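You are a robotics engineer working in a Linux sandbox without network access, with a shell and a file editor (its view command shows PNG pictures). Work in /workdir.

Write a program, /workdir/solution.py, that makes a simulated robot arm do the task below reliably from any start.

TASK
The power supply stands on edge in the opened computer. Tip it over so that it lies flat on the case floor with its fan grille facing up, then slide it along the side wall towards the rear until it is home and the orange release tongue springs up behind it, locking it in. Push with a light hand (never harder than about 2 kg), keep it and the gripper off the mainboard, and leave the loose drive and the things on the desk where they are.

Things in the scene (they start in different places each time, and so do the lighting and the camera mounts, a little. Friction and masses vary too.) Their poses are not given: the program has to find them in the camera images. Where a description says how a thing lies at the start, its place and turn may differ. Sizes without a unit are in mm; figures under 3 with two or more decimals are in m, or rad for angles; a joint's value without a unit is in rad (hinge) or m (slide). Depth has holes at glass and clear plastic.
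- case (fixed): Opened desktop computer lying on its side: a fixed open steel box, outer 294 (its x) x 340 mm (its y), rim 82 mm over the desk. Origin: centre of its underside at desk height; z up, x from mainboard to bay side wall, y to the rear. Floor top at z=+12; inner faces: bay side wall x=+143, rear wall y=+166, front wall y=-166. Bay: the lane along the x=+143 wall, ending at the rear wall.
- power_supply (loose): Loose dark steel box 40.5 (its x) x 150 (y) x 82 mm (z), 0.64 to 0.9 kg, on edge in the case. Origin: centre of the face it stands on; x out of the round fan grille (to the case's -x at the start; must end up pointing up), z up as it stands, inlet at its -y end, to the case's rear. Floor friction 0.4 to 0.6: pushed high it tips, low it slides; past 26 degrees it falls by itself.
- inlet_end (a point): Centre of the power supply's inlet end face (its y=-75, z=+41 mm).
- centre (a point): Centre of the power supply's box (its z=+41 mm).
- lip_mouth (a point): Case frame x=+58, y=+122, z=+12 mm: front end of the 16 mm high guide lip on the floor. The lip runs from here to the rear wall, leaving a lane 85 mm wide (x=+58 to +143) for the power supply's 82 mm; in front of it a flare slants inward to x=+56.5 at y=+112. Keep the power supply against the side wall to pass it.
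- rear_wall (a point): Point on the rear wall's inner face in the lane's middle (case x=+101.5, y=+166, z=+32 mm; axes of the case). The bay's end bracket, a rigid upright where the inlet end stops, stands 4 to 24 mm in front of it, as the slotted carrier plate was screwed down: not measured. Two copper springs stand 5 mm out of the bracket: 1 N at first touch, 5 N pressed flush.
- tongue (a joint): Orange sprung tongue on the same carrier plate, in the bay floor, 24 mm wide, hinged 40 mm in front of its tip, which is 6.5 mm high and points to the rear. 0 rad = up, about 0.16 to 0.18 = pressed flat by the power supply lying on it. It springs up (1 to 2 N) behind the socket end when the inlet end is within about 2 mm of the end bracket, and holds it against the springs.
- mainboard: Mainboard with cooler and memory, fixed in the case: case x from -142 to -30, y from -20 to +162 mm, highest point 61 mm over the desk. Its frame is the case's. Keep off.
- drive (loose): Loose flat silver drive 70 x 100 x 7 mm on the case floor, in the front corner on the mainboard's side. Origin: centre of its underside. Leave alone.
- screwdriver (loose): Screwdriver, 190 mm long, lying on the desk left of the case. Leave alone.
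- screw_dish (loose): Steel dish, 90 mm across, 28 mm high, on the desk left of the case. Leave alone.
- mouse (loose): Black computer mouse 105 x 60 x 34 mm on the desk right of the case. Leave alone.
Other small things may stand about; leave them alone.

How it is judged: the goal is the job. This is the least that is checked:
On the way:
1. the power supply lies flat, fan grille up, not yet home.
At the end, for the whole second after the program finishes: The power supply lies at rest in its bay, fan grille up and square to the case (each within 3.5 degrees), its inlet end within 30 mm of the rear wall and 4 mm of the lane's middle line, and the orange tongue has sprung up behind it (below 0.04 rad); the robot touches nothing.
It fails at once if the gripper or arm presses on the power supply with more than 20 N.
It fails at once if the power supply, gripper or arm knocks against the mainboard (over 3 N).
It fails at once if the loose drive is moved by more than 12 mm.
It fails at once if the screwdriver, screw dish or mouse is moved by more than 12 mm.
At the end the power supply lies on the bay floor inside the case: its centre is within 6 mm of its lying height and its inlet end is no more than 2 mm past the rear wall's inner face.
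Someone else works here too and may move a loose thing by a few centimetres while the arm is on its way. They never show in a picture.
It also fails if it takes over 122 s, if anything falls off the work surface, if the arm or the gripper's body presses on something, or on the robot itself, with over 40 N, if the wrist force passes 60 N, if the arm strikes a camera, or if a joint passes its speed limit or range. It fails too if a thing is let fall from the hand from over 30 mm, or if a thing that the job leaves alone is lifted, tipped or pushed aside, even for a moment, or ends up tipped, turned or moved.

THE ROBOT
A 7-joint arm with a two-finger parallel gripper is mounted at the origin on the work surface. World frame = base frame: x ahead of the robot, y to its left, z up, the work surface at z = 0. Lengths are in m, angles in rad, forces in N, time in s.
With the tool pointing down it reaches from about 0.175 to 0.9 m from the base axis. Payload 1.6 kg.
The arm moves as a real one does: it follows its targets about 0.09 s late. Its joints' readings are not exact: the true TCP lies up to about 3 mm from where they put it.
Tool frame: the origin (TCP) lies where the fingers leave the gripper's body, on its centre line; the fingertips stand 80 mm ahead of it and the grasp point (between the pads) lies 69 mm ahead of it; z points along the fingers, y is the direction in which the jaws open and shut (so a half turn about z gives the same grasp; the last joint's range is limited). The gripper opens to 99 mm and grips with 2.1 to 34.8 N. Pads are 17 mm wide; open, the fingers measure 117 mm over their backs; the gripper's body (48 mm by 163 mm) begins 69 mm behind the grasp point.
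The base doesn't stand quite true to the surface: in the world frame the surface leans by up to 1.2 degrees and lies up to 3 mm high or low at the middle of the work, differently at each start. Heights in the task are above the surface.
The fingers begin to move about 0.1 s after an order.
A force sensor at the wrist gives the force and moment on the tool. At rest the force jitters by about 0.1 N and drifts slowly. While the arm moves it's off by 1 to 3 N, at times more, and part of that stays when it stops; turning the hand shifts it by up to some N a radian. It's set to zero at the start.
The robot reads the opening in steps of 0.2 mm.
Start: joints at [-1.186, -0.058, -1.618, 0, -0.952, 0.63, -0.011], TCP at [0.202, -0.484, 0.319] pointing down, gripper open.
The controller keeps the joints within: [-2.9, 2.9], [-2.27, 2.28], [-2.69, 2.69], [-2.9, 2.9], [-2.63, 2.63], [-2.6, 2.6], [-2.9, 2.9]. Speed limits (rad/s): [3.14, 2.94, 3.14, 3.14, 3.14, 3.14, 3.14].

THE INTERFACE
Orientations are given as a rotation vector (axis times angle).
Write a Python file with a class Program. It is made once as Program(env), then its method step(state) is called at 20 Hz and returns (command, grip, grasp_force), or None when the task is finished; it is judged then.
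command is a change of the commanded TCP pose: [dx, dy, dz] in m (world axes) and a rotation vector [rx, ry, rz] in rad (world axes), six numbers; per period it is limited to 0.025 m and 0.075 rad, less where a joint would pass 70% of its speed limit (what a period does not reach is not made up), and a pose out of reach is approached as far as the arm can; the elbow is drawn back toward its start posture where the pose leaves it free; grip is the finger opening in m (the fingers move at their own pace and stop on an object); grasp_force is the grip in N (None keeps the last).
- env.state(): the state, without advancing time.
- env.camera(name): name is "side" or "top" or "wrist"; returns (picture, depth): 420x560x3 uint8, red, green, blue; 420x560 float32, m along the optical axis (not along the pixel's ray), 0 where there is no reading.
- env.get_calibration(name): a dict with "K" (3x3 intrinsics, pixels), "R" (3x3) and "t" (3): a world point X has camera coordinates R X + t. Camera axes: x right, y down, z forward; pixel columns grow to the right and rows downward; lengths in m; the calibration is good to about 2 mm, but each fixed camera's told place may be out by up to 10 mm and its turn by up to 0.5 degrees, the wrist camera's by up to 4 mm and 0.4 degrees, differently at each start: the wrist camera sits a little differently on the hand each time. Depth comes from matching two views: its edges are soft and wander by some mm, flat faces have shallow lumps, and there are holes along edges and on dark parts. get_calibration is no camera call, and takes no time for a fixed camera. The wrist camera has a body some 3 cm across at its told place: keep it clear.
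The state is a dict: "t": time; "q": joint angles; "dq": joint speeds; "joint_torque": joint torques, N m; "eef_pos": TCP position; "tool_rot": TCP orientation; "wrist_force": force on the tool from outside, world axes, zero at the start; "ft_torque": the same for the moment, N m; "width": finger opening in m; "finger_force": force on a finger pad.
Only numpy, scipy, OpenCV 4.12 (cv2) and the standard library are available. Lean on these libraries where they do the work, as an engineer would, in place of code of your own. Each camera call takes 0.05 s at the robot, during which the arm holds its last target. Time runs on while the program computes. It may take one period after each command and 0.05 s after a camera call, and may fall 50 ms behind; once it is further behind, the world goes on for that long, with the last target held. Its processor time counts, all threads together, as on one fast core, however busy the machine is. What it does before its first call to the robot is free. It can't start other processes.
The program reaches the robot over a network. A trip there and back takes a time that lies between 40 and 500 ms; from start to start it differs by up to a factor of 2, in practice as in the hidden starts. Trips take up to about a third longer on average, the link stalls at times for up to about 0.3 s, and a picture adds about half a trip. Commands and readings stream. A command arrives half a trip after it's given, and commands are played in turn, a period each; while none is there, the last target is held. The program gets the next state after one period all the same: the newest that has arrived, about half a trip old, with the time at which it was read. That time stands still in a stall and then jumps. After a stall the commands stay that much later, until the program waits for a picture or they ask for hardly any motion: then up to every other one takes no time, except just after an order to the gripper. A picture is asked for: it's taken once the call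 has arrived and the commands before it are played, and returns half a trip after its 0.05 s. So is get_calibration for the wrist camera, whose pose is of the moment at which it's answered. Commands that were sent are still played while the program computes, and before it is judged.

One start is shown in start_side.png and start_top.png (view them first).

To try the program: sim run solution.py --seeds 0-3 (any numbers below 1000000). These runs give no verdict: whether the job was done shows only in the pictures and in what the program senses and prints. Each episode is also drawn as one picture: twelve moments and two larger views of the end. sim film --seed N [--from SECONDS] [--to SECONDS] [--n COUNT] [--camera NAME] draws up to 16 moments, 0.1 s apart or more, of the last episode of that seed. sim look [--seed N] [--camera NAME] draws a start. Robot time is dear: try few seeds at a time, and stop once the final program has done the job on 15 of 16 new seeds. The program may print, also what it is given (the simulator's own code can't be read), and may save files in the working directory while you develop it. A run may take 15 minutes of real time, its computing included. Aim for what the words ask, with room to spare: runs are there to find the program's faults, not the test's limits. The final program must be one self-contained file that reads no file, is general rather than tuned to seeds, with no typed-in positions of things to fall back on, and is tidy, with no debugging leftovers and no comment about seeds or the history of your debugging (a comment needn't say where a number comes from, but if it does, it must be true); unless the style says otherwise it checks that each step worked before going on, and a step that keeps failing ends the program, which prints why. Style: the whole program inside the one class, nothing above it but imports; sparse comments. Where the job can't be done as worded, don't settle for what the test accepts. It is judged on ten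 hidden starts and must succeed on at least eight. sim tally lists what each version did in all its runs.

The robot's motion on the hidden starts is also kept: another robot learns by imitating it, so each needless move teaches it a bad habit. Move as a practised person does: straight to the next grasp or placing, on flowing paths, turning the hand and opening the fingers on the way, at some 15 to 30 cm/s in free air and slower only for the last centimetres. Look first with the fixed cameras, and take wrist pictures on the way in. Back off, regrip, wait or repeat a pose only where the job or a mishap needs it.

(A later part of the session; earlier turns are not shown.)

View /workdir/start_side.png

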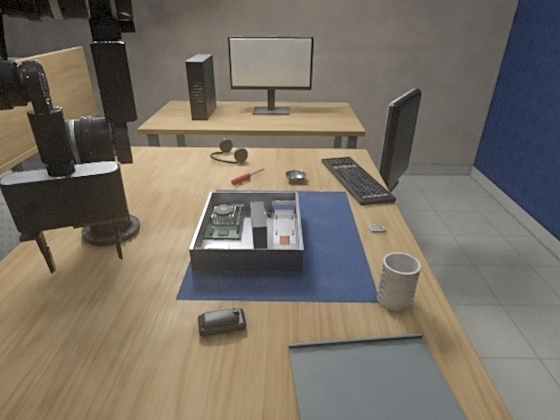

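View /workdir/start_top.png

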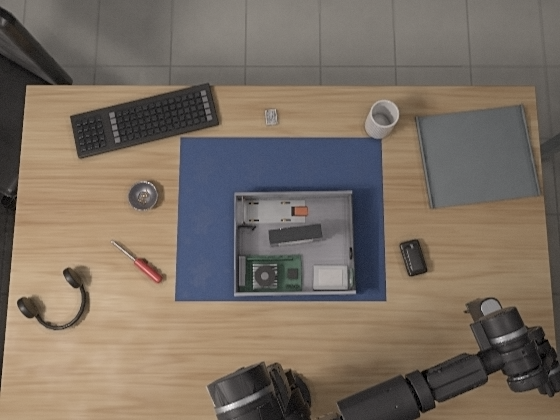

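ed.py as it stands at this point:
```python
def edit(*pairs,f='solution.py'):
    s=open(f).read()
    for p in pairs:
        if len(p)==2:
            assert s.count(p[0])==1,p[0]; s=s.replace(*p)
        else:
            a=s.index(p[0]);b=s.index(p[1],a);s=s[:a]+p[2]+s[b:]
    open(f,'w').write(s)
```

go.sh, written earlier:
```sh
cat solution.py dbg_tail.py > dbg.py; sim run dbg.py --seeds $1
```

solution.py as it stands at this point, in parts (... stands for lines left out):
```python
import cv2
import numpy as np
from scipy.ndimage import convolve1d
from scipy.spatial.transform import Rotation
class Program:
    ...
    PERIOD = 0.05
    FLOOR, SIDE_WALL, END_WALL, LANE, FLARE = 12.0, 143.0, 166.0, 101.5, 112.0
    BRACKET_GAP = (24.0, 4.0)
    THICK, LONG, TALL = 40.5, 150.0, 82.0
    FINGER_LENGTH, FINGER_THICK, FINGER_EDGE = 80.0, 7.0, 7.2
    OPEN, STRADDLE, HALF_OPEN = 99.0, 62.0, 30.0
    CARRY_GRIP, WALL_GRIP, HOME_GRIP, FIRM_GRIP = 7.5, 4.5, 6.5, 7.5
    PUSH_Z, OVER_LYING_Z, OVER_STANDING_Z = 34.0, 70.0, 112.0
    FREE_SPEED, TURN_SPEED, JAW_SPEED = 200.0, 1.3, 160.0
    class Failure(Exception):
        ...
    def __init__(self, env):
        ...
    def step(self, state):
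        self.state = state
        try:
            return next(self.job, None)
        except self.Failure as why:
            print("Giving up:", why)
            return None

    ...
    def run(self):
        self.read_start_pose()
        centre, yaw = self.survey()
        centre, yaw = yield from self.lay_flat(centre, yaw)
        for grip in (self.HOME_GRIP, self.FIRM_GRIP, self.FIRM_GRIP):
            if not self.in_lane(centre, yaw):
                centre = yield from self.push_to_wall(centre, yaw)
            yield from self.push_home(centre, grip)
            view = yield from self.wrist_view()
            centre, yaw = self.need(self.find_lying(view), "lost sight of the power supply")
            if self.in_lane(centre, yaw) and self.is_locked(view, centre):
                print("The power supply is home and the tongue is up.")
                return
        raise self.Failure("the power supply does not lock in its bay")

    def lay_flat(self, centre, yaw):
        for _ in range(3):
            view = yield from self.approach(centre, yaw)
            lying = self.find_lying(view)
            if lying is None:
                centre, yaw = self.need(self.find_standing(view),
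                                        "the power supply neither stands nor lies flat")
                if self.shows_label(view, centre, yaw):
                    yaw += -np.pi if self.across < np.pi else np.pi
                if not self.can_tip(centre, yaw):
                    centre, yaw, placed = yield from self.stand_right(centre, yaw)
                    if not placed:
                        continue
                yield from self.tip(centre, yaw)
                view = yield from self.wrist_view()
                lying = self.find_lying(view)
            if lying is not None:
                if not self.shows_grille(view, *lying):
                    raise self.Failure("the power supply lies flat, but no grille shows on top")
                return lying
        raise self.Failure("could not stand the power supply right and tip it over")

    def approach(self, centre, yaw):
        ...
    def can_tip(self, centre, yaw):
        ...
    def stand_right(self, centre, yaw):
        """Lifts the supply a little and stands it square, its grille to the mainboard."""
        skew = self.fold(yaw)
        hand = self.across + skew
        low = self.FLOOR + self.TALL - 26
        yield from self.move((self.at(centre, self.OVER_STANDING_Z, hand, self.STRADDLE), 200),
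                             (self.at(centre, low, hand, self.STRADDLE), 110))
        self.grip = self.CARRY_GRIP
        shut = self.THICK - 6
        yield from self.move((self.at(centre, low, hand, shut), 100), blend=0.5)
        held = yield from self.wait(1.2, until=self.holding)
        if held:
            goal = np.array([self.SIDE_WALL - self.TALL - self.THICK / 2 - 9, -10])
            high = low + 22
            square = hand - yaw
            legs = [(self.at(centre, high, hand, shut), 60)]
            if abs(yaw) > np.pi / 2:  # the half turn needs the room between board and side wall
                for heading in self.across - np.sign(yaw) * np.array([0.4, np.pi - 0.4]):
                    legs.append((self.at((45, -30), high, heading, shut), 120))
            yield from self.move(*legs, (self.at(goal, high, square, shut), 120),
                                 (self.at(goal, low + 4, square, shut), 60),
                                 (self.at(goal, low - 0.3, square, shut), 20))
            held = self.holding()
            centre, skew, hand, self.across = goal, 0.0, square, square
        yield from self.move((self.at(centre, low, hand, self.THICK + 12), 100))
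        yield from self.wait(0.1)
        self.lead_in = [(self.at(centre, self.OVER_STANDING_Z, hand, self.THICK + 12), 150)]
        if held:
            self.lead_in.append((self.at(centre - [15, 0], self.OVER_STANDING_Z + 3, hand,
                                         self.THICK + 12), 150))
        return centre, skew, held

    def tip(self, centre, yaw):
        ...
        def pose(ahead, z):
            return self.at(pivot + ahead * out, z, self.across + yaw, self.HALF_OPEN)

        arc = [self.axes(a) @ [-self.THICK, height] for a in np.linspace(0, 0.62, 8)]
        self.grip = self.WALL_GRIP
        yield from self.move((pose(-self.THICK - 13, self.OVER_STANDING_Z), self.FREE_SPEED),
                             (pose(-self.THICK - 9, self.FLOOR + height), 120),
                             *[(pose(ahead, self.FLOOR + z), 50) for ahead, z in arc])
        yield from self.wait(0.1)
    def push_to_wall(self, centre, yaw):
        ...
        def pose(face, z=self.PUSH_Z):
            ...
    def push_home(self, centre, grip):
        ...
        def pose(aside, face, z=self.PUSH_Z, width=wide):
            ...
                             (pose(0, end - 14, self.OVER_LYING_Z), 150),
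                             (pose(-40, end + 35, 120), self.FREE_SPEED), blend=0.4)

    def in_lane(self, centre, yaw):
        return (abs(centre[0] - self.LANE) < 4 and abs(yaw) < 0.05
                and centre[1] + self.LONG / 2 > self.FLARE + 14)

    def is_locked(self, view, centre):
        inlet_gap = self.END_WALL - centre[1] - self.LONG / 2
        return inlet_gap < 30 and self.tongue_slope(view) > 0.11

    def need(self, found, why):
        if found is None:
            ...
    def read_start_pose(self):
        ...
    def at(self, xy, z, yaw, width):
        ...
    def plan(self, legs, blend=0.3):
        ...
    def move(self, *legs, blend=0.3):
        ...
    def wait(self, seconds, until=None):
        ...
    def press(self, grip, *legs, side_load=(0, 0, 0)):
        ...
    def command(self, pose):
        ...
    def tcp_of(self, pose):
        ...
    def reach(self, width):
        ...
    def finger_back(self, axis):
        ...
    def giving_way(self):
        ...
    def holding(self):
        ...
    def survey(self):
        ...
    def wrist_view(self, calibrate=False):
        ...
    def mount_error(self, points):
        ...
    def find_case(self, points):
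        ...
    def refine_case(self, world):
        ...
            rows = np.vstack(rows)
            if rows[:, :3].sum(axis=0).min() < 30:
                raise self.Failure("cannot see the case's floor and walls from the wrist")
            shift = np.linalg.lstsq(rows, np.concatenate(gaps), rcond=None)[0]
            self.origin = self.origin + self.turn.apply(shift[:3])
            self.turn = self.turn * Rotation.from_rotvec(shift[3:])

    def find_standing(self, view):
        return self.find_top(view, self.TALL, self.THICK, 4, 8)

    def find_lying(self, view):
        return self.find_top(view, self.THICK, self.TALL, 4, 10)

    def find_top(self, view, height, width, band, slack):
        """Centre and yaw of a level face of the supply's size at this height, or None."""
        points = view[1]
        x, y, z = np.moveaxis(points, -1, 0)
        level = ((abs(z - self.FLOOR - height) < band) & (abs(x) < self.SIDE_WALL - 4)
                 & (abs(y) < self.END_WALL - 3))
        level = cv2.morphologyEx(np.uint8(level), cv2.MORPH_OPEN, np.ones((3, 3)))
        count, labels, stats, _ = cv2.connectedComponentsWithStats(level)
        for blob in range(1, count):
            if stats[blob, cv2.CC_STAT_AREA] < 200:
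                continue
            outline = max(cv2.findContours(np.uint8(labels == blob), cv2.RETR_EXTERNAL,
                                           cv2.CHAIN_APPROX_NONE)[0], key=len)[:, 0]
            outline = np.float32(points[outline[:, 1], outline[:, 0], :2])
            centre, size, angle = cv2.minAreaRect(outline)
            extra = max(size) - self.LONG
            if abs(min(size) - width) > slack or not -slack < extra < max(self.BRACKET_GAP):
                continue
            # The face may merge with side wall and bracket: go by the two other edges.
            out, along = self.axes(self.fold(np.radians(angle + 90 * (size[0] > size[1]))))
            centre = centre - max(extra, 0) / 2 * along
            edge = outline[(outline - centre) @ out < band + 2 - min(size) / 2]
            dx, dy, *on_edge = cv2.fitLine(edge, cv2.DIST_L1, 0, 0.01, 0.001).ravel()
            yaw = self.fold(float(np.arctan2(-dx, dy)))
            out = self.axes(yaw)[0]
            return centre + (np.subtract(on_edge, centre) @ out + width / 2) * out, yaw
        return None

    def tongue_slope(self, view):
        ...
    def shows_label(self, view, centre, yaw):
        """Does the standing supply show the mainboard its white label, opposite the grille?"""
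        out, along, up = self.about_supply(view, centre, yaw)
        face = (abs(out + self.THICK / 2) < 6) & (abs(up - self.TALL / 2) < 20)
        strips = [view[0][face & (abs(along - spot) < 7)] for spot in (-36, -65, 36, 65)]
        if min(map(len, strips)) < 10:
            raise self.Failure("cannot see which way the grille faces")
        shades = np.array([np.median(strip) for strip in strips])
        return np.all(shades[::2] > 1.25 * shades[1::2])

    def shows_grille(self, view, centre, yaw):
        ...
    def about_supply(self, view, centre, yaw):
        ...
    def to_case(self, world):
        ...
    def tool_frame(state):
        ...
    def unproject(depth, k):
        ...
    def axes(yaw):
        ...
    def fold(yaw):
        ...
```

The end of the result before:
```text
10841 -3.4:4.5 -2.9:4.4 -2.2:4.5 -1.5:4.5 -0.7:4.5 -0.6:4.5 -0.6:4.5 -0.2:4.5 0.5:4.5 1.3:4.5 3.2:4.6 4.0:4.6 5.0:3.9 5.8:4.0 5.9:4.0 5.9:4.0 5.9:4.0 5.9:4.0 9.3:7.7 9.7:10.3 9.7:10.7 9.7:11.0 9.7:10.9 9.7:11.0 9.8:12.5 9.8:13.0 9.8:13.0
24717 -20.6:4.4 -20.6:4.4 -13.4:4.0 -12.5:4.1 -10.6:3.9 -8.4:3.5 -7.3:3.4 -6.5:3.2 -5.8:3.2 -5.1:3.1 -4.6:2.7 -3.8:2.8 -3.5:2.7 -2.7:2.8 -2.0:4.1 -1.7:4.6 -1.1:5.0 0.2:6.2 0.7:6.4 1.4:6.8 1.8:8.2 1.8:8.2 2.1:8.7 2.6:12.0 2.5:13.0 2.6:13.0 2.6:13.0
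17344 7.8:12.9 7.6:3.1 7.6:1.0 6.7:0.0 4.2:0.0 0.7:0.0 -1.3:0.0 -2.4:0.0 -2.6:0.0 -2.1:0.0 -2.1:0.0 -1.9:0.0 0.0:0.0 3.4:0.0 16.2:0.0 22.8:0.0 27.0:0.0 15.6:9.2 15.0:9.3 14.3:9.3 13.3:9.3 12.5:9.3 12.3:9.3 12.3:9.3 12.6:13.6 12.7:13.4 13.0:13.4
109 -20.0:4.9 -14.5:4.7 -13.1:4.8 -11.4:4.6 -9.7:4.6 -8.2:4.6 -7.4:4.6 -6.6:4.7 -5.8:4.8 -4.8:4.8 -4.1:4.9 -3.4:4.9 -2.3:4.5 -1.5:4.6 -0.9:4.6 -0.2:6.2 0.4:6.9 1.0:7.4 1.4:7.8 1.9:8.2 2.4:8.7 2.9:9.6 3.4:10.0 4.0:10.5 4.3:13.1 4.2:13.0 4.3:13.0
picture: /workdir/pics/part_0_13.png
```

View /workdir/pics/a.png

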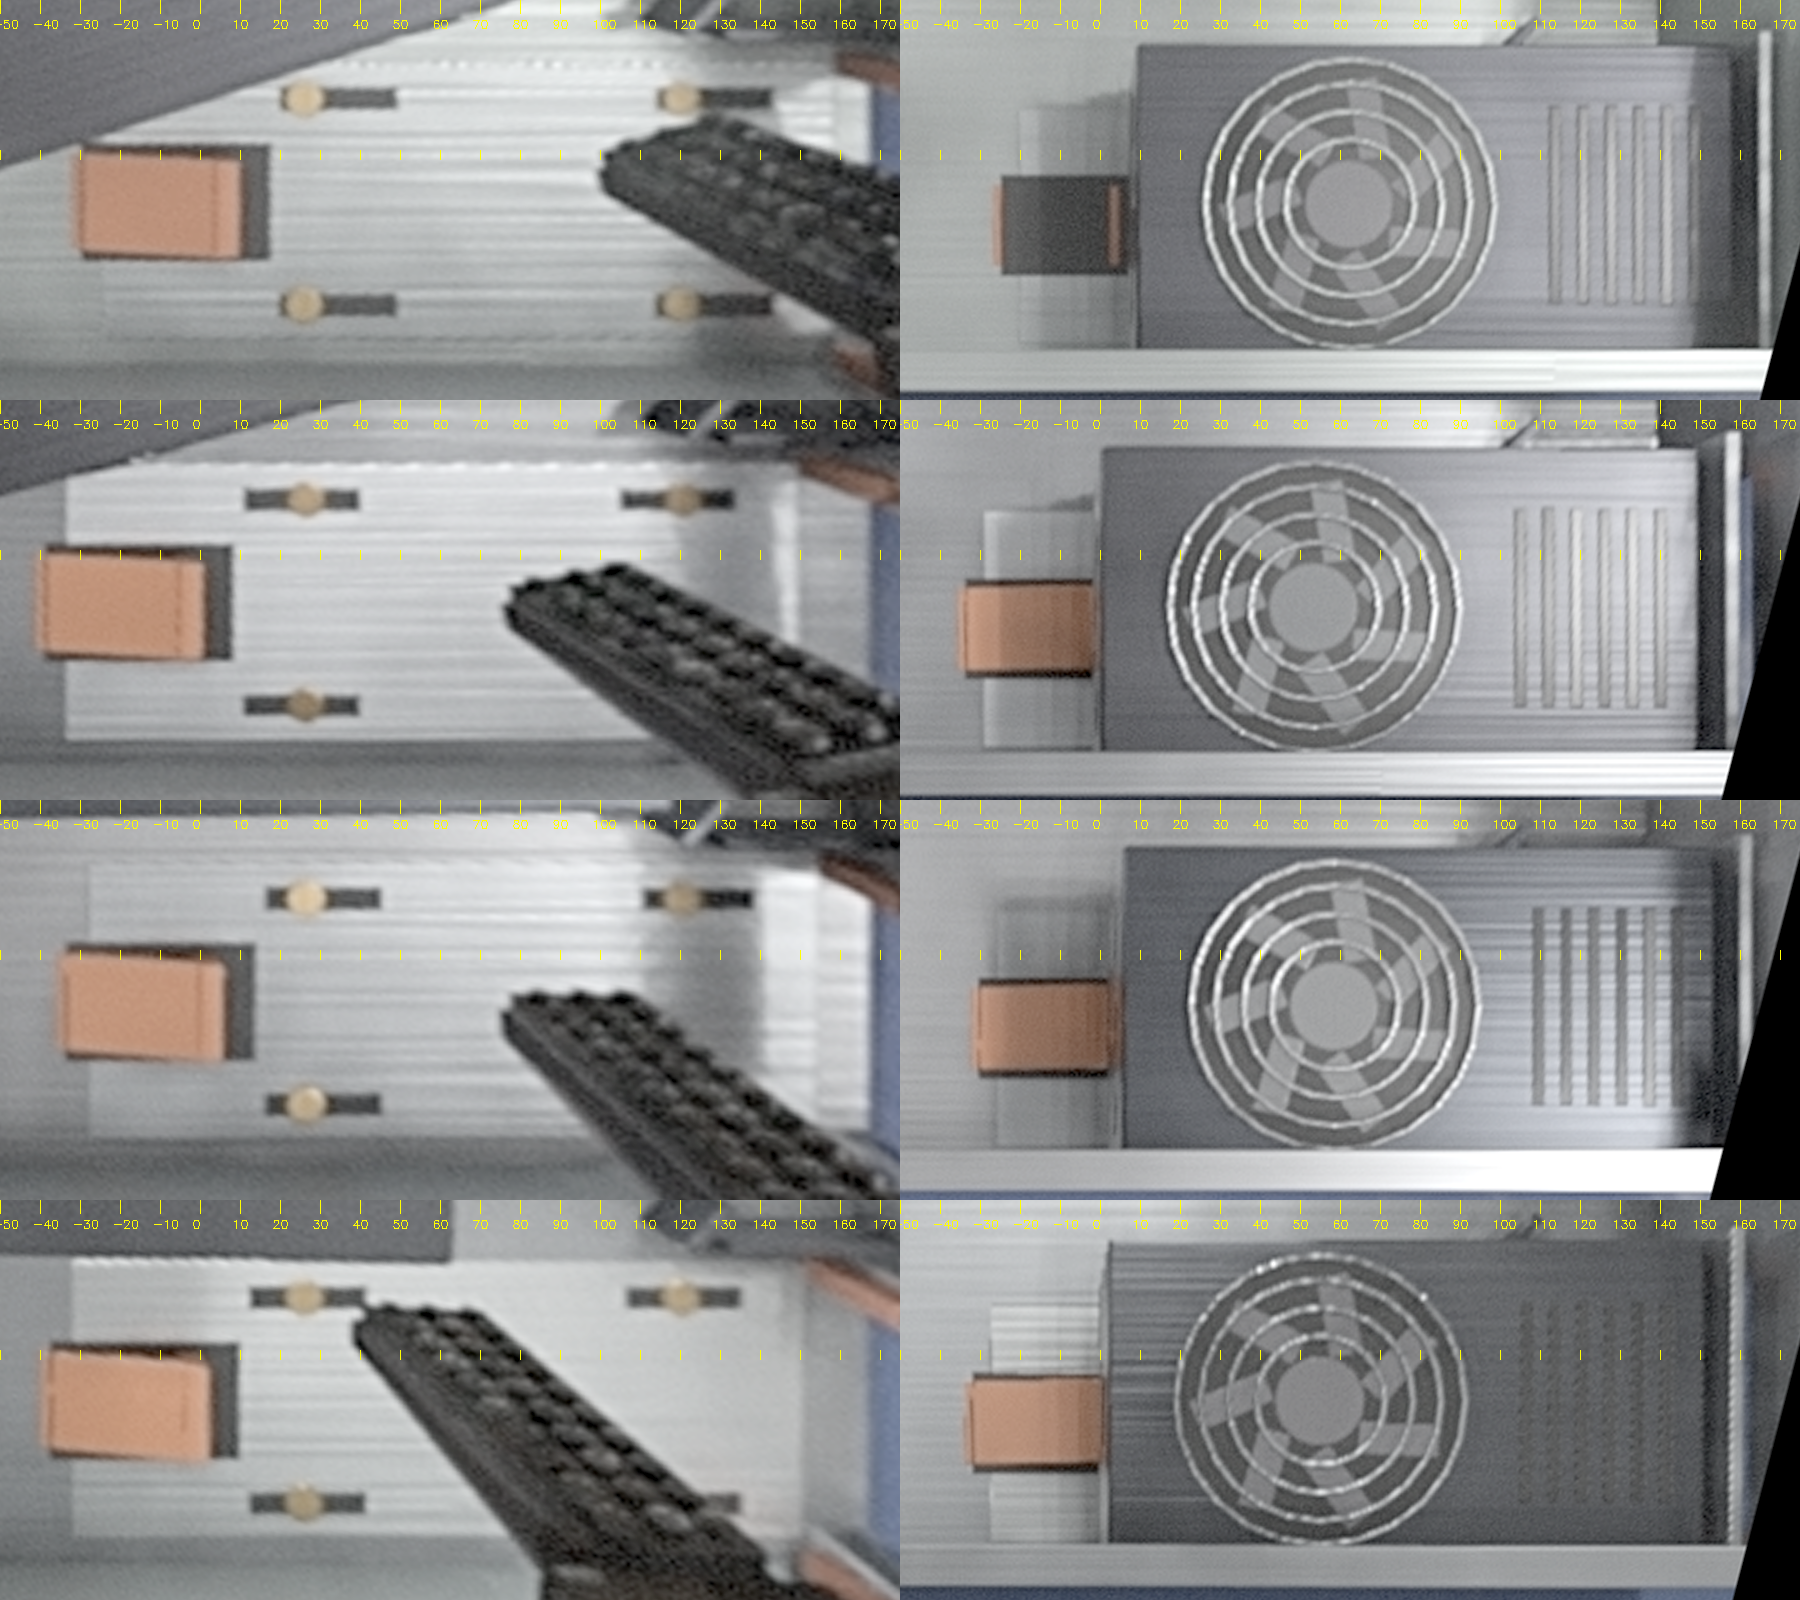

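```bash
cd /workdir; cat solution.py > exp.py; cat >> exp.py <<'E'
import pickle
Base=Program
class Program(Base):
    def run(s):
        s.read_start_pose(); c,y=s.survey(); yield from s.approach(c,y); V=[]
        for xy,z,yaw in (((105,150),100,np.pi/2),((25,150),110,np.pi)):
            yield from s.move((s.at(xy,130,yaw,99),200),(s.at(xy,z,yaw,99),100))
            V.append((yield from s.wrist_view()))
        pickle.dump(V,open('data/e.pkl','wb'))
E
sim run exp.py --seeds 13; python3 - <<'E'
import pickle,cv2,numpy as np
V=pickle.load(open('data/e.pkl','rb'));r=[]
for im,P in V:
    z=cv2.applyColorMap(np.clip((np.nan_to_num(P[...,1])-150)*12,0,255).astype('u1'),cv2.COLORMAP_TURBO)
    r.append(np.hstack([(255*(im[...,::-1]/255)**.7).astype('u1'),z]))
cv2.imwrite('pics/a.png',cv2.resize(np.vstack(r),None,fx=1.9,fy=1.9,interpolation=cv2.INTER_CUBIC))
E
```

View /workdir/pics/a.png

View /workdir/pics/part_0_13.png

```text
seed 13: ran (11.26 s)
  peaks (forces smoothed over 0.04 s; joint_speed as a share of its limit): {'wrist_N': 1.27, 'joint_speed': 0.41}
seed 13 drawn, picture: /workdir/pics/film_25_13.png
1 run
```

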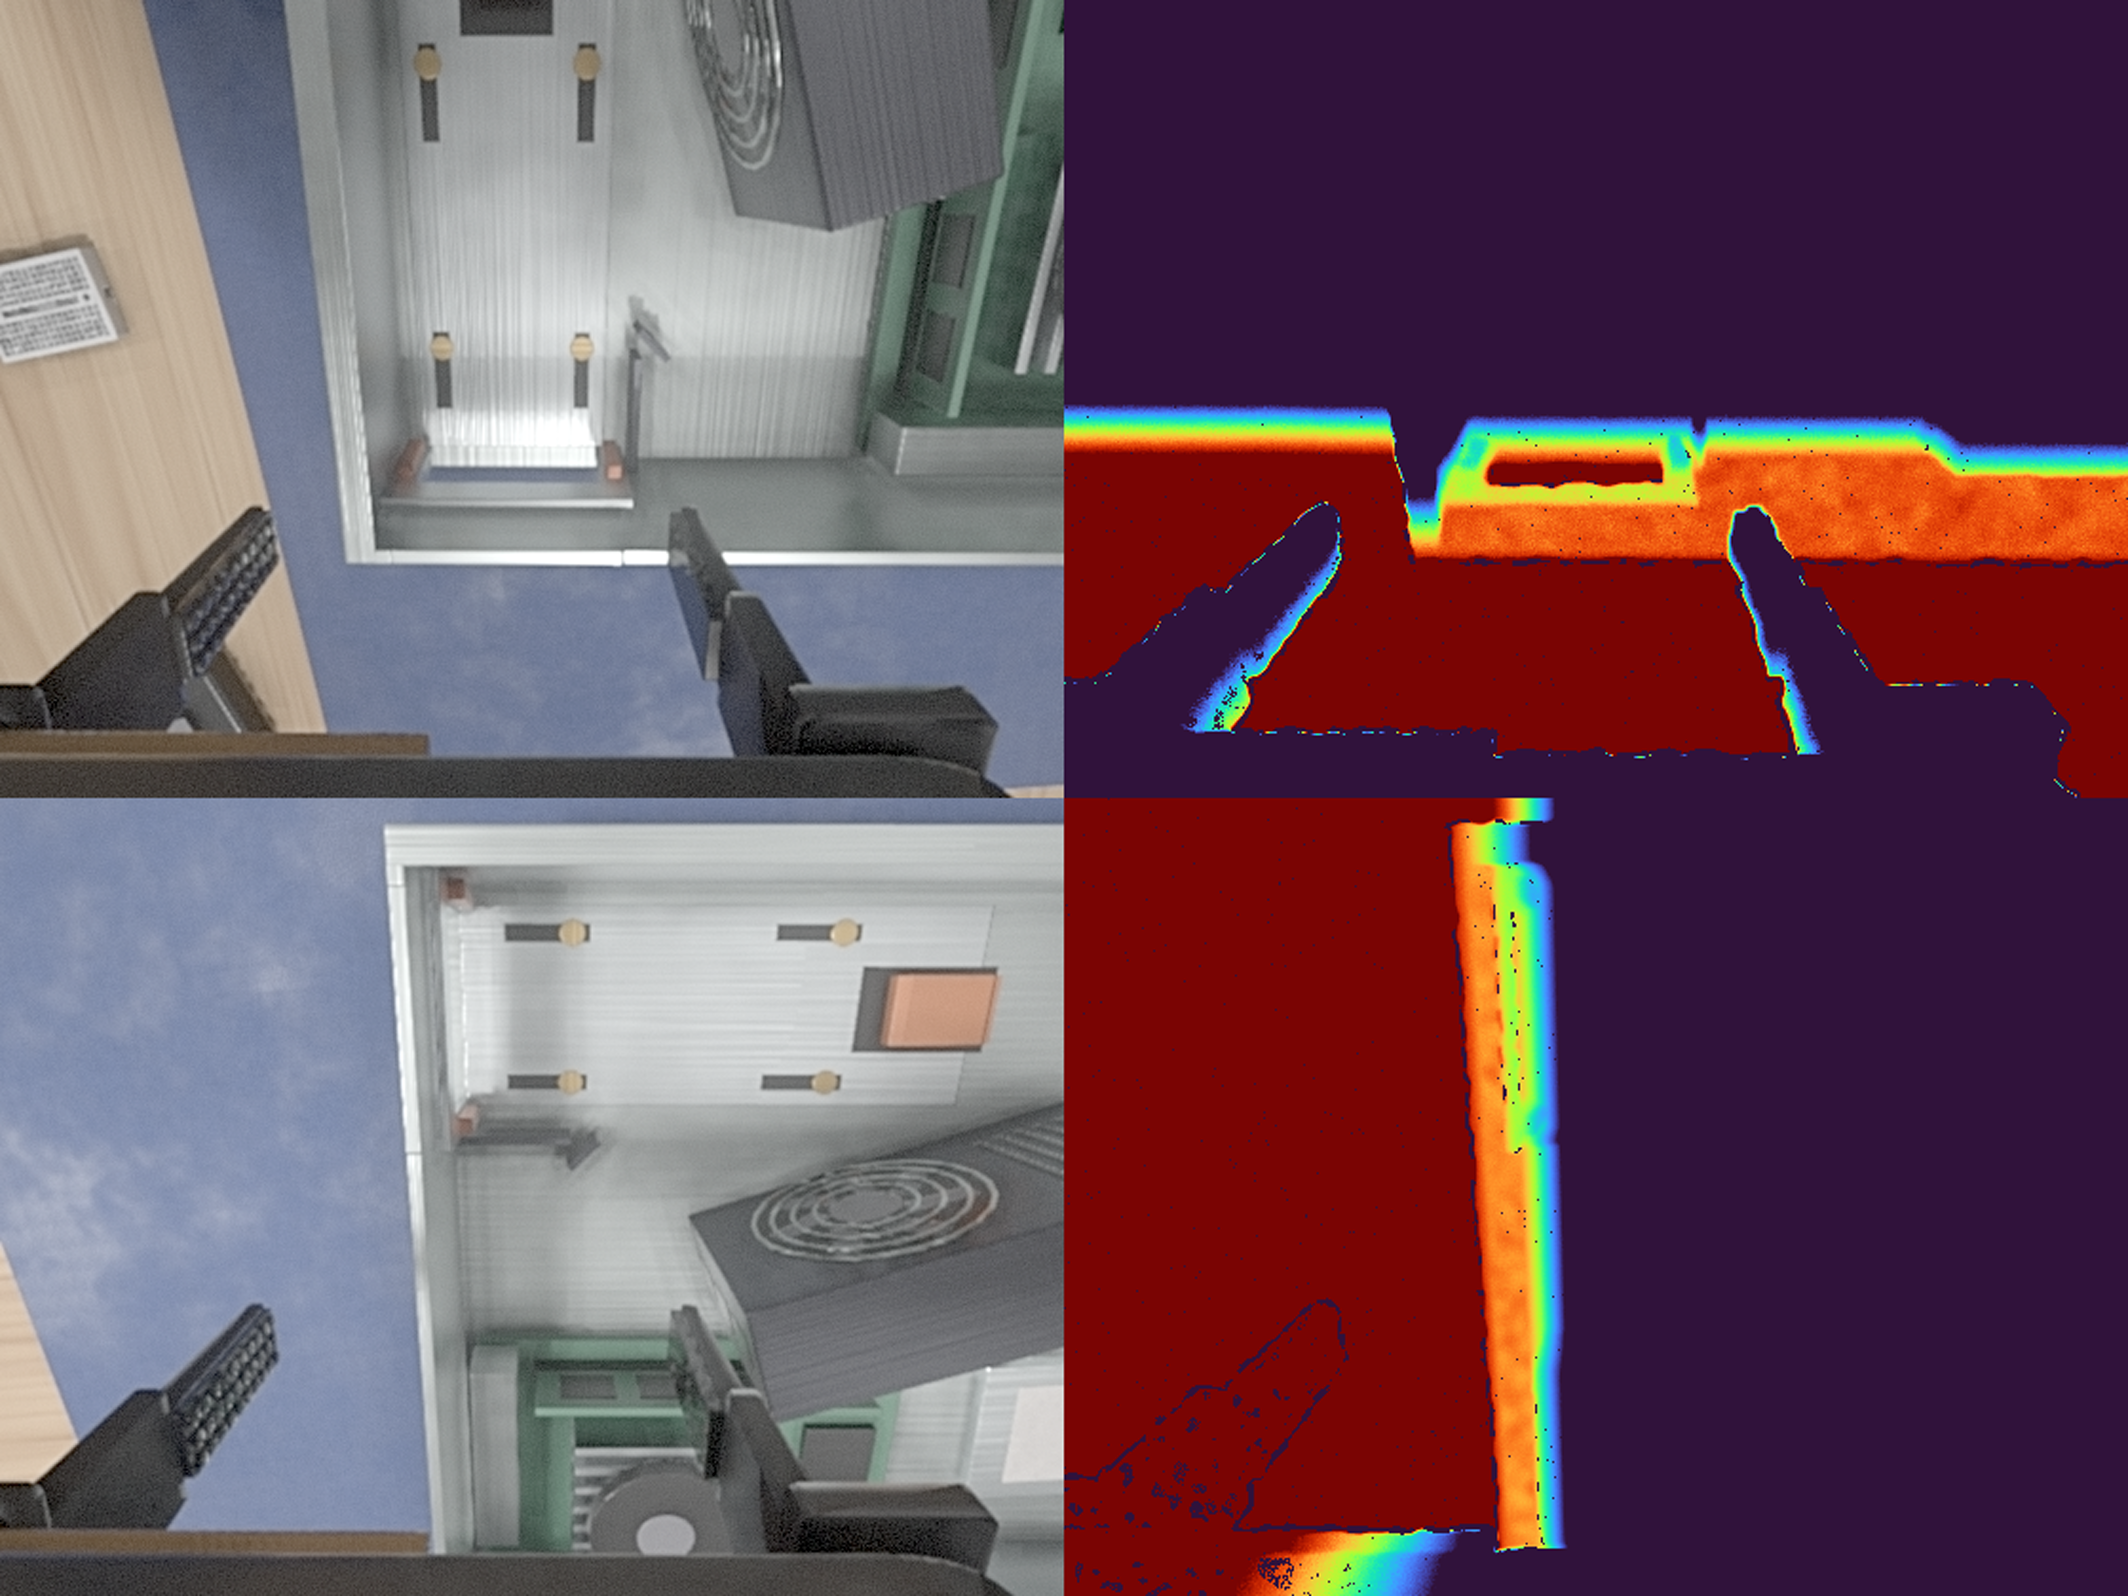

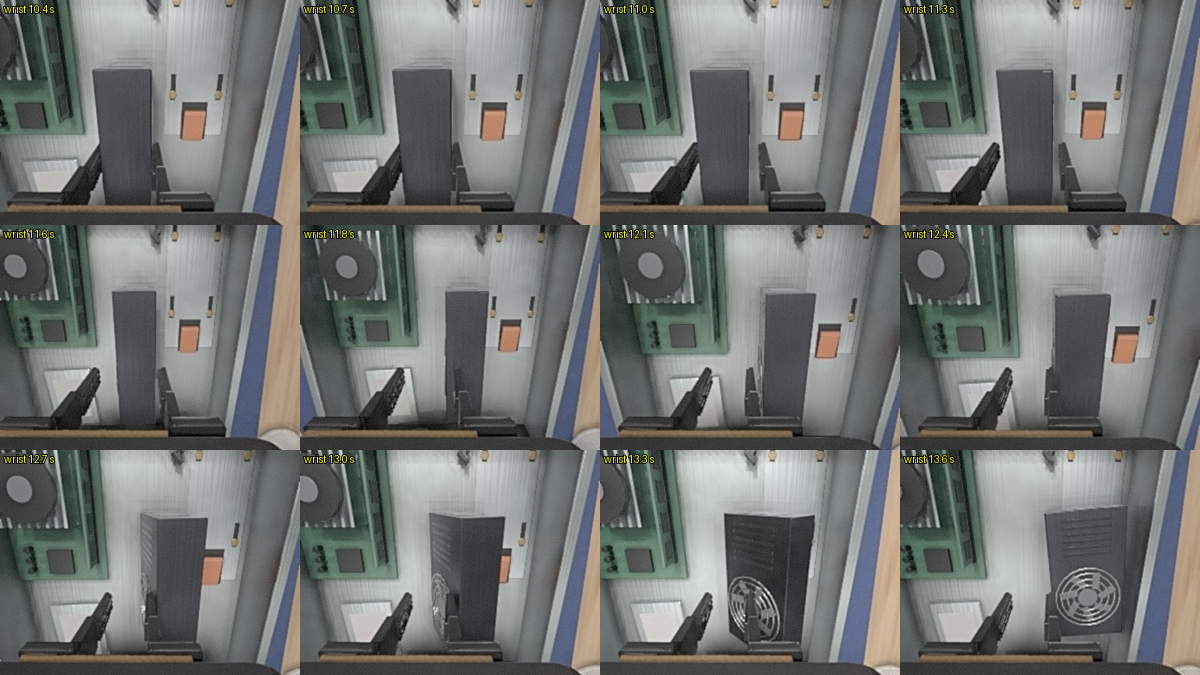

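```bash
cd /workdir; python3 - <<'E'
from ed import edit
edit(('''in arc])
        yield from self.wait(0.1)''','''in arc])
        yield from self.wait(0.2)'''),
('''            outline = np.float32(points[''','''            clear = beside_finger[outline[:, 1], outline[:, 0]] == 0
            outline = np.float32(points['''),
('        count, labels,','''        beside_finger = cv2.dilate(np.uint8(z > self.FLOOR + height + 32), np.ones((15, 15)))
        count, labels,'''),
('edge = outline[(outline - centre) @ out < band + 2 - min(size) / 2]\n','''edge = outline[clear & ((outline - centre) @ out < band + 2 - min(size) / 2)]
            if len(edge) < 20:
                continue
'''))
E
cat solution.py dbg_tail.py > exp.py; cat >> exp.py <<'E'
def run(s):
    s.read_start_pose(); c,y=s.survey(); c,y=yield from s.lay_flat(c,y); c=yield from s.push_to_wall(c,y)
    yield from s.push_home(c,6.5)
    v=yield from s.wrist_view(); s.tongue_slope(v)
    P=lambda x,f,z:s.at((x,f-29),z,np.pi,44)
    s.grip=7.5
    yield from s.move((P(101.5,0,70),150),(P(101.5,2,34),100),(P(101.5,19,34),20))
    for dx,dz in ((0,0),(-2,0),(2,0),(0,-1.5),(0,2),(0,5),(0,0)):
        yield from s.move((P(101.5+dx,19,34+dz),10));yield from s.wait(.3)
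        v=yield from s.wrist_view(); yield from s.wait(.1); print(dx,dz,s.turn.inv().apply(s.state['wrist_force']),'%.2f'%s.finger_back(1),end=' '); s.tongue_slope(v)
    yield from s.move((P(101.5,-3,34),50),(P(101.5,-4,70),100),(P(52,45,120),150))
    v=yield from s.wrist_view(); s.tongue_slope(v)
Program.run=run
E
sim run exp.py --seeds 13; python3 - <<'E'
import pickle,cv2,numpy as np
L,V=pickle.load(open('data/r_10841.pkl','rb'));a=[v[0][...,::-1] for v in V[2:]]
cv2.imwrite('pics/a.png',np.vstack([np.hstack(a[k:k+3]) for k in (0,3,6)]))
E
```

View /workdir/pics/a.png

```text
seed 13: ran (44.3 s, 0.09 s of it while the program computed)
  peaks (forces smoothed over 0.04 s; joint_speed as a share of its limit): {'wrist_N': 16.69, 'joint_speed': 0.41}
  printed:
    top 82.0 [28.8  1.9] 18.0 deg; [floor 12.0 dq 0.004 dt 0.6] top 82.0 [27.4 -2.5] 18.1 deg; shows_label True [(136, 131.0), (142, 93.0), (104, 122.0), (75, 86.0)]
    [floor 12.1 dq 0.003 dt 0.7] top 40.5 [96.2 -8.7] 4.6 deg; shows_grille True [(5975, 0.53)]
    back 0 61.3; back 1 9.7; [floor 10.9 dq 0.004 dt 0.9] tongue 0.000
    [floor 12.1 dq 0.001 dt 0.6] back 1 9.8; 0 0 [ -0.7 -15.2   2.3] 9.77 tongue 0.000
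    [floor 12.1 dq 0.004 dt 0.7] back 1 9.9; -2 0 [  1.9 -15.2  -0.4] 9.89 tongue 0.101
    [floor 12.1 dq 0.002 dt 0.6] back 1 9.8; 2 0 [ -4.5 -15.3   3.5] 9.77 tongue 0.000
    [floor 12.1 dq 0.001 dt 0.7] back 1 9.8; 0 -1.5 [ -2.3 -15.2   6.5] 9.78 tongue 0.000
    [floor 12.1 dq 0.003 dt 0.7] back 1 10.0; 0 2 [ -0.4 -15.2  -0.9] 10.00 tongue 0.078
    [floor 12.1 dq 0.002 dt 0.7] back 1 10.2; 0 5 [ -0.5 -15.3  -0.8] 10.22 tongue 0.119
    [floor 12.1 dq 0.003 dt 0.7] back 1 9.9; 0 0 [ -0.7 -15.3   0.7] 9.88 tongue 0.105
    [floor 12.1 dq 0.009 dt 0.7] tongue 0.000
     approach t=0.0 F=2.4 ff=0.0 | stand_right t=3.8 F=7.2 ff=7.5 | tip t=10.7 F=2.8 ff=7.5 | push_to_wall t=13.4 F=9.5 ff=4.6 | push_home t=16.0 F=17.0 ff=7.7 | id 10841
seed 13 drawn, picture: /workdir/pics/film_26_13.png
1 run
```

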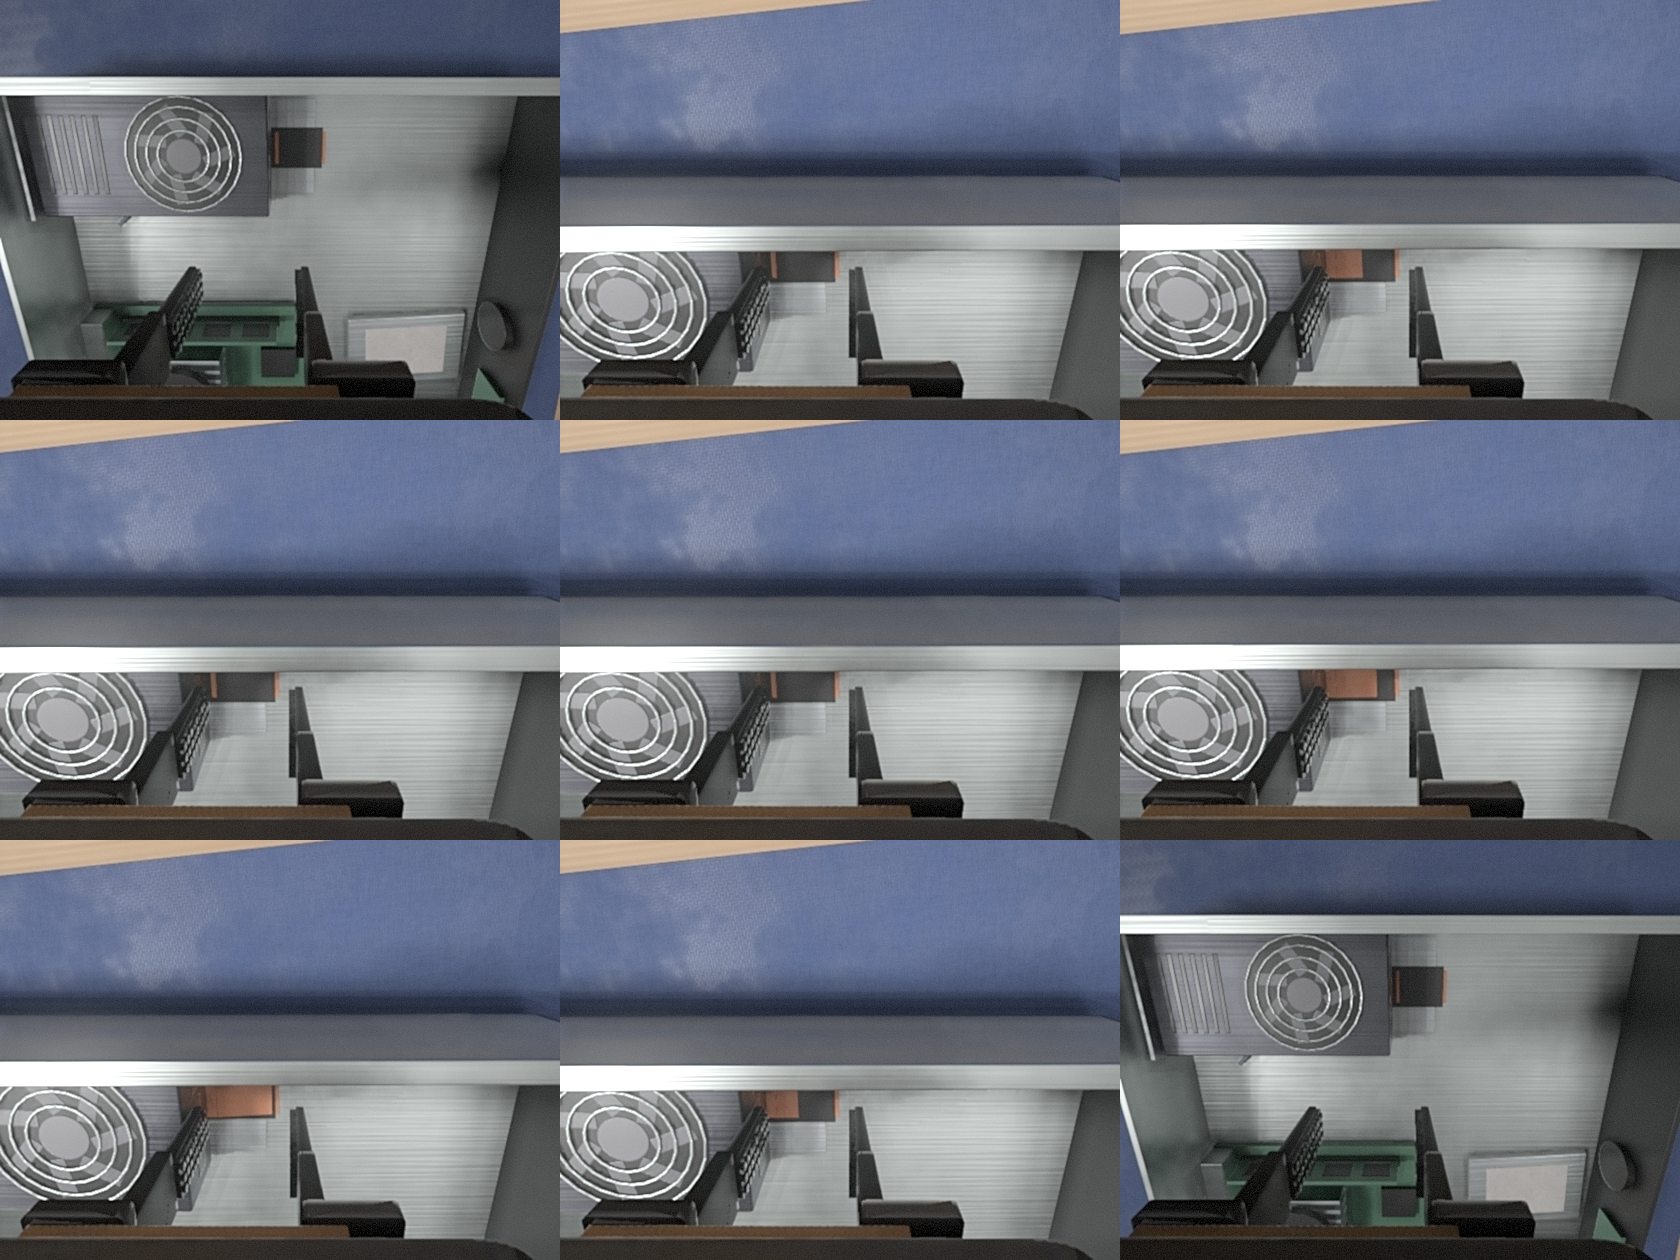

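```bash
cd /workdir; python3 - <<'E'
from ed import edit
edit(('(self.HOME_GRIP, self.FIRM_GRIP, self.FIRM_GRIP)','(self.HOME_GRIP, self.FIRM_GRIP)'),
('self.tongue_slope(view) > 0.11','self.tongue_slope(view) > 0.125'),
('''raise self.Failure("the power supply does not lock in its bay")''','''raise self.Failure(f"the power supply stops {self.inlet_gap(centre):.0f} mm from the rear"
                           " wall without locking")'''),
('    def is_locked','    def need','''    def inlet_gap(self, centre):
        return self.END_WALL - centre[1] - self.LONG / 2

    def is_locked(self, view, centre):
        return self.inlet_gap(centre) < 30 and self.tongue_slope(view) > 0.125

'''),
('    def lay_flat','                    yaw += ','''    def lay_flat(self, centre, yaw):
        for _ in range(4):
            view = yield from self.approach(centre, yaw)
            lying = self.find_lying(view)
            if lying is None:
                standing = self.find_standing(view)
                backwards = self.shows_label(view, *standing) if standing else None
                centre, yaw = self.need(standing or self.find_standing(view, slack=70),
                                        "the power supply neither stands nor lies flat")
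                if backwards is None:  # moved out of clear view: look again from there
                    continue
                if backwards:
'''),
('''find_standing(self, view):
        return self.find_top(view, self.TALL, self.THICK, 4, 8)''','''find_standing(self, view, slack=6):
        return self.find_top(view, self.TALL, self.THICK, 4, slack)'''),
('''        """Does the standing supply show the mainboard its white label, opposite the grille?"""''','''        """Is the white label, opposite the grille, on the mainboard's side? None if unseen."""'''),
('''< 10:
            raise self.Failure("cannot see which way the grille faces")''','''< 40:
            return None'''))
E
sh go.sh 100-105
```

```text
seed 100: ran (19.81 s)
  peaks (forces smoothed over 0.04 s; joint_speed as a share of its limit): {'wrist_N': 13.18, 'joint_speed': 0.46}
  printed:
    top 82.0 [29.   5.6] 5.4 deg; [floor 12.0 dq 0.003 dt 0.9] top 82.0 [24.1  5.3] 4.0 deg; shows_label False [(172, 104.0), (176, 109.0), (141, 102.0), (92, 100.0)]
    [floor 12.8 dq 0.003 dt 0.9] top 40.5 [85.3  8.8] 3.5 deg; shows_grille True [(7160, 0.45)]
    back 0 60.4; back 1 4.2; [floor 12.4 dq 0.004 dt 0.8] top 40.5 [102.   76.6] 0.0 deg; tongue 0.170
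    The power supply is home and the tongue is up.
     approach t=0.0 F=2.0 ff=0.0 | tip t=3.8 F=2.1 ff=0.7 | push_to_wall t=7.3 F=11.6 ff=4.7 | push_home t=10.3 F=13.1 ff=6.5 | id 22073
seed 101: ran (26.39 s)
  peaks (forces smoothed over 0.04 s; joint_speed as a share of its limit): {'wrist_N': 13.55, 'joint_speed': 0.46}
  printed:
    top 82.0 [21.  18.8] -11.2 deg; [floor 12.0 dq 0.004 dt 0.8] top 82.0 [20.6 12.6] -15.2 deg; shows_label True [(177, 170.0), (187, 122.0), (119, 175.0), (87, 124.0)]
    [floor 12.0 dq 0.002 dt 0.7] top 40.5 [94.7 -9.2] 2.9 deg; shows_grille True [(5964, 0.63)]
    back 0 61.9; back 1 9.6; [floor 11.6 dq 0.006 dt 0.7] top 40.5 [103.1  84.5] 0.2 deg; tongue 0.168
    The power supply is home and the tongue is up.
     approach t=0.0 F=1.8 ff=0.0 | stand_right t=3.9 F=8.8 ff=7.5 | tip t=11.2 F=5.8 ff=7.5 | push_to_wall t=14.0 F=10.4 ff=4.6 | push_home t=16.5 F=14.4 ff=6.6 | id 4139
seed 102: ran (25.12 s, 0.05 s of it while the program computed)
  peaks (forces smoothed over 0.04 s; joint_speed as a share of its limit): {'wrist_N': 13.33, 'joint_speed': 0.46}
  printed:
    top 82.0 [24.6 -7.1] -4.9 deg; [floor 12.0 dq 0.007 dt 0.6] top 82.0 [21.9  2.7] -2.3 deg; shows_label True [(134, 132.0), (151, 98.0), (100, 115.0), (79, 78.0)]
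    [floor 12.2 dq 0.002 dt 0.5] top 40.5 [ 95.7 -10. ] 2.4 deg; shows_grille True [(6049, 0.36)]
    back 0 62.1; back 1 1.9; [floor 12.2 dq 0.002 dt 0.5] top 40.5 [103.8  73.8] -0.4 deg; tongue 0.174
    The power supply is home and the tongue is up.
     approach t=0.0 F=2.0 ff=0.0 | stand_right t=4.0 F=7.8 ff=7.5 | tip t=10.9 F=5.4 ff=7.5 | push_to_wall t=13.8 F=10.2 ff=4.6 | push_home t=16.0 F=13.5 ff=6.6 | id 1480
seed 103: ran (18.47 s, 0.05 s of it while the program computed)
  peaks (forces smoothed over 0.04 s; joint_speed as a share of its limit): {'wrist_N': 13.35, 'joint_speed': 0.45}
  printed:
    top 82.0 [27.1  3.4] -2.8 deg; [floor 12.0 dq 0.001 dt 0.6] top 82.0 [19.6  7.2] -0.3 deg; shows_label False [(156, 90.0), (183, 93.0), (121, 101.0), (91, 106.0)]
    [floor 12.1 dq 0.001 dt 0.7] top 40.5 [83.   4.5] -1.6 deg; shows_grille True [(7189, 0.44)]
    back 0 61.5; back 1 -6.0; [floor 12.7 dq 0.008 dt 0.8] top 40.5 [102.9  66. ] -0.2 deg; tongue 0.175
    The power supply is home and the tongue is up.
     approach t=0.0 F=1.6 ff=0.0 | tip t=3.6 F=2.1 ff=0.8 | push_to_wall t=6.9 F=11.7 ff=4.7 | push_home t=9.7 F=13.4 ff=6.5 | id 13605
seed 104: ran (23.87 s)
  peaks (forces smoothed over 0.04 s; joint_speed as a share of its limit): {'wrist_N': 13.62, 'joint_speed': 0.47}
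  printed:
    top 82.0 [19.8 31.3] 7.8 deg; [floor 12.0 dq 0.006 dt 0.6] top 82.0 [17.5 28.7] 4.5 deg; shows_label False [(192, 99.0), (239, 106.0), (157, 75.0), (139, 79.0)]
    [floor 12.9 dq 0.002 dt 0.6] top 40.5 [94.2 -6.6] 2.4 deg; shows_grille True [(7033, 0.56)]
    back 0 61.5; back 1 7.8; [floor 12.8 dq 0.003 dt 0.6] top 40.5 [103.1  79.8] 0.2 deg; tongue 0.162
    The power supply is home and the tongue is up.
     approach t=0.0 F=2.0 ff=0.0 | stand_right t=4.0 F=7.7 ff=7.5 | tip t=8.9 F=5.3 ff=7.5 | push_to_wall t=11.8 F=10.1 ff=4.6 | push_home t=14.2 F=13.6 ff=6.6 | id 12970
seed 105: ran (18.72 s)
  peaks (forces smoothed over 0.04 s; joint_speed as a share of its limit): {'wrist_N': 13.25, 'joint_speed': 0.47}
  printed:
    top 82.0 [22.4  4. ] -2.2 deg; [floor 12.0 dq 0.008 dt 0.6] top 82.0 [18.   4.4] 0.2 deg; shows_label False [(133, 68.0), (154, 68.0), (115, 66.0), (79, 104.0)]
    [floor 11.7 dq 0.002 dt 0.6] top 40.5 [79.3  4.2] -0.4 deg; shows_grille True [(7246, 0.3)]
    back 0 62.1; back 1 -3.0; [floor 11.1 dq 0.005 dt 0.7] top 40.5 [103.6  69.6] -0.1 deg; tongue 0.165
    The power supply is home and the tongue is up.
     approach t=0.0 F=1.6 ff=0.0 | tip t=4.0 F=2.1 ff=0.7 | push_to_wall t=7.2 F=9.8 ff=4.6 | push_home t=10.0 F=13.8 ff=6.6 | id 20898
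seed 100 drawn, picture: /workdir/pics/film_32_100.png
seed 101 drawn, picture: /workdir/pics/film_32_101.png
seed 102 drawn, picture: /workdir/pics/film_32_102.png
seed 103 drawn, picture: /workdir/pics/film_32_103.png
seed 104 drawn, picture: /workdir/pics/film_32_104.png
seed 105 drawn, picture: /workdir/pics/film_32_105.png
6 run
```

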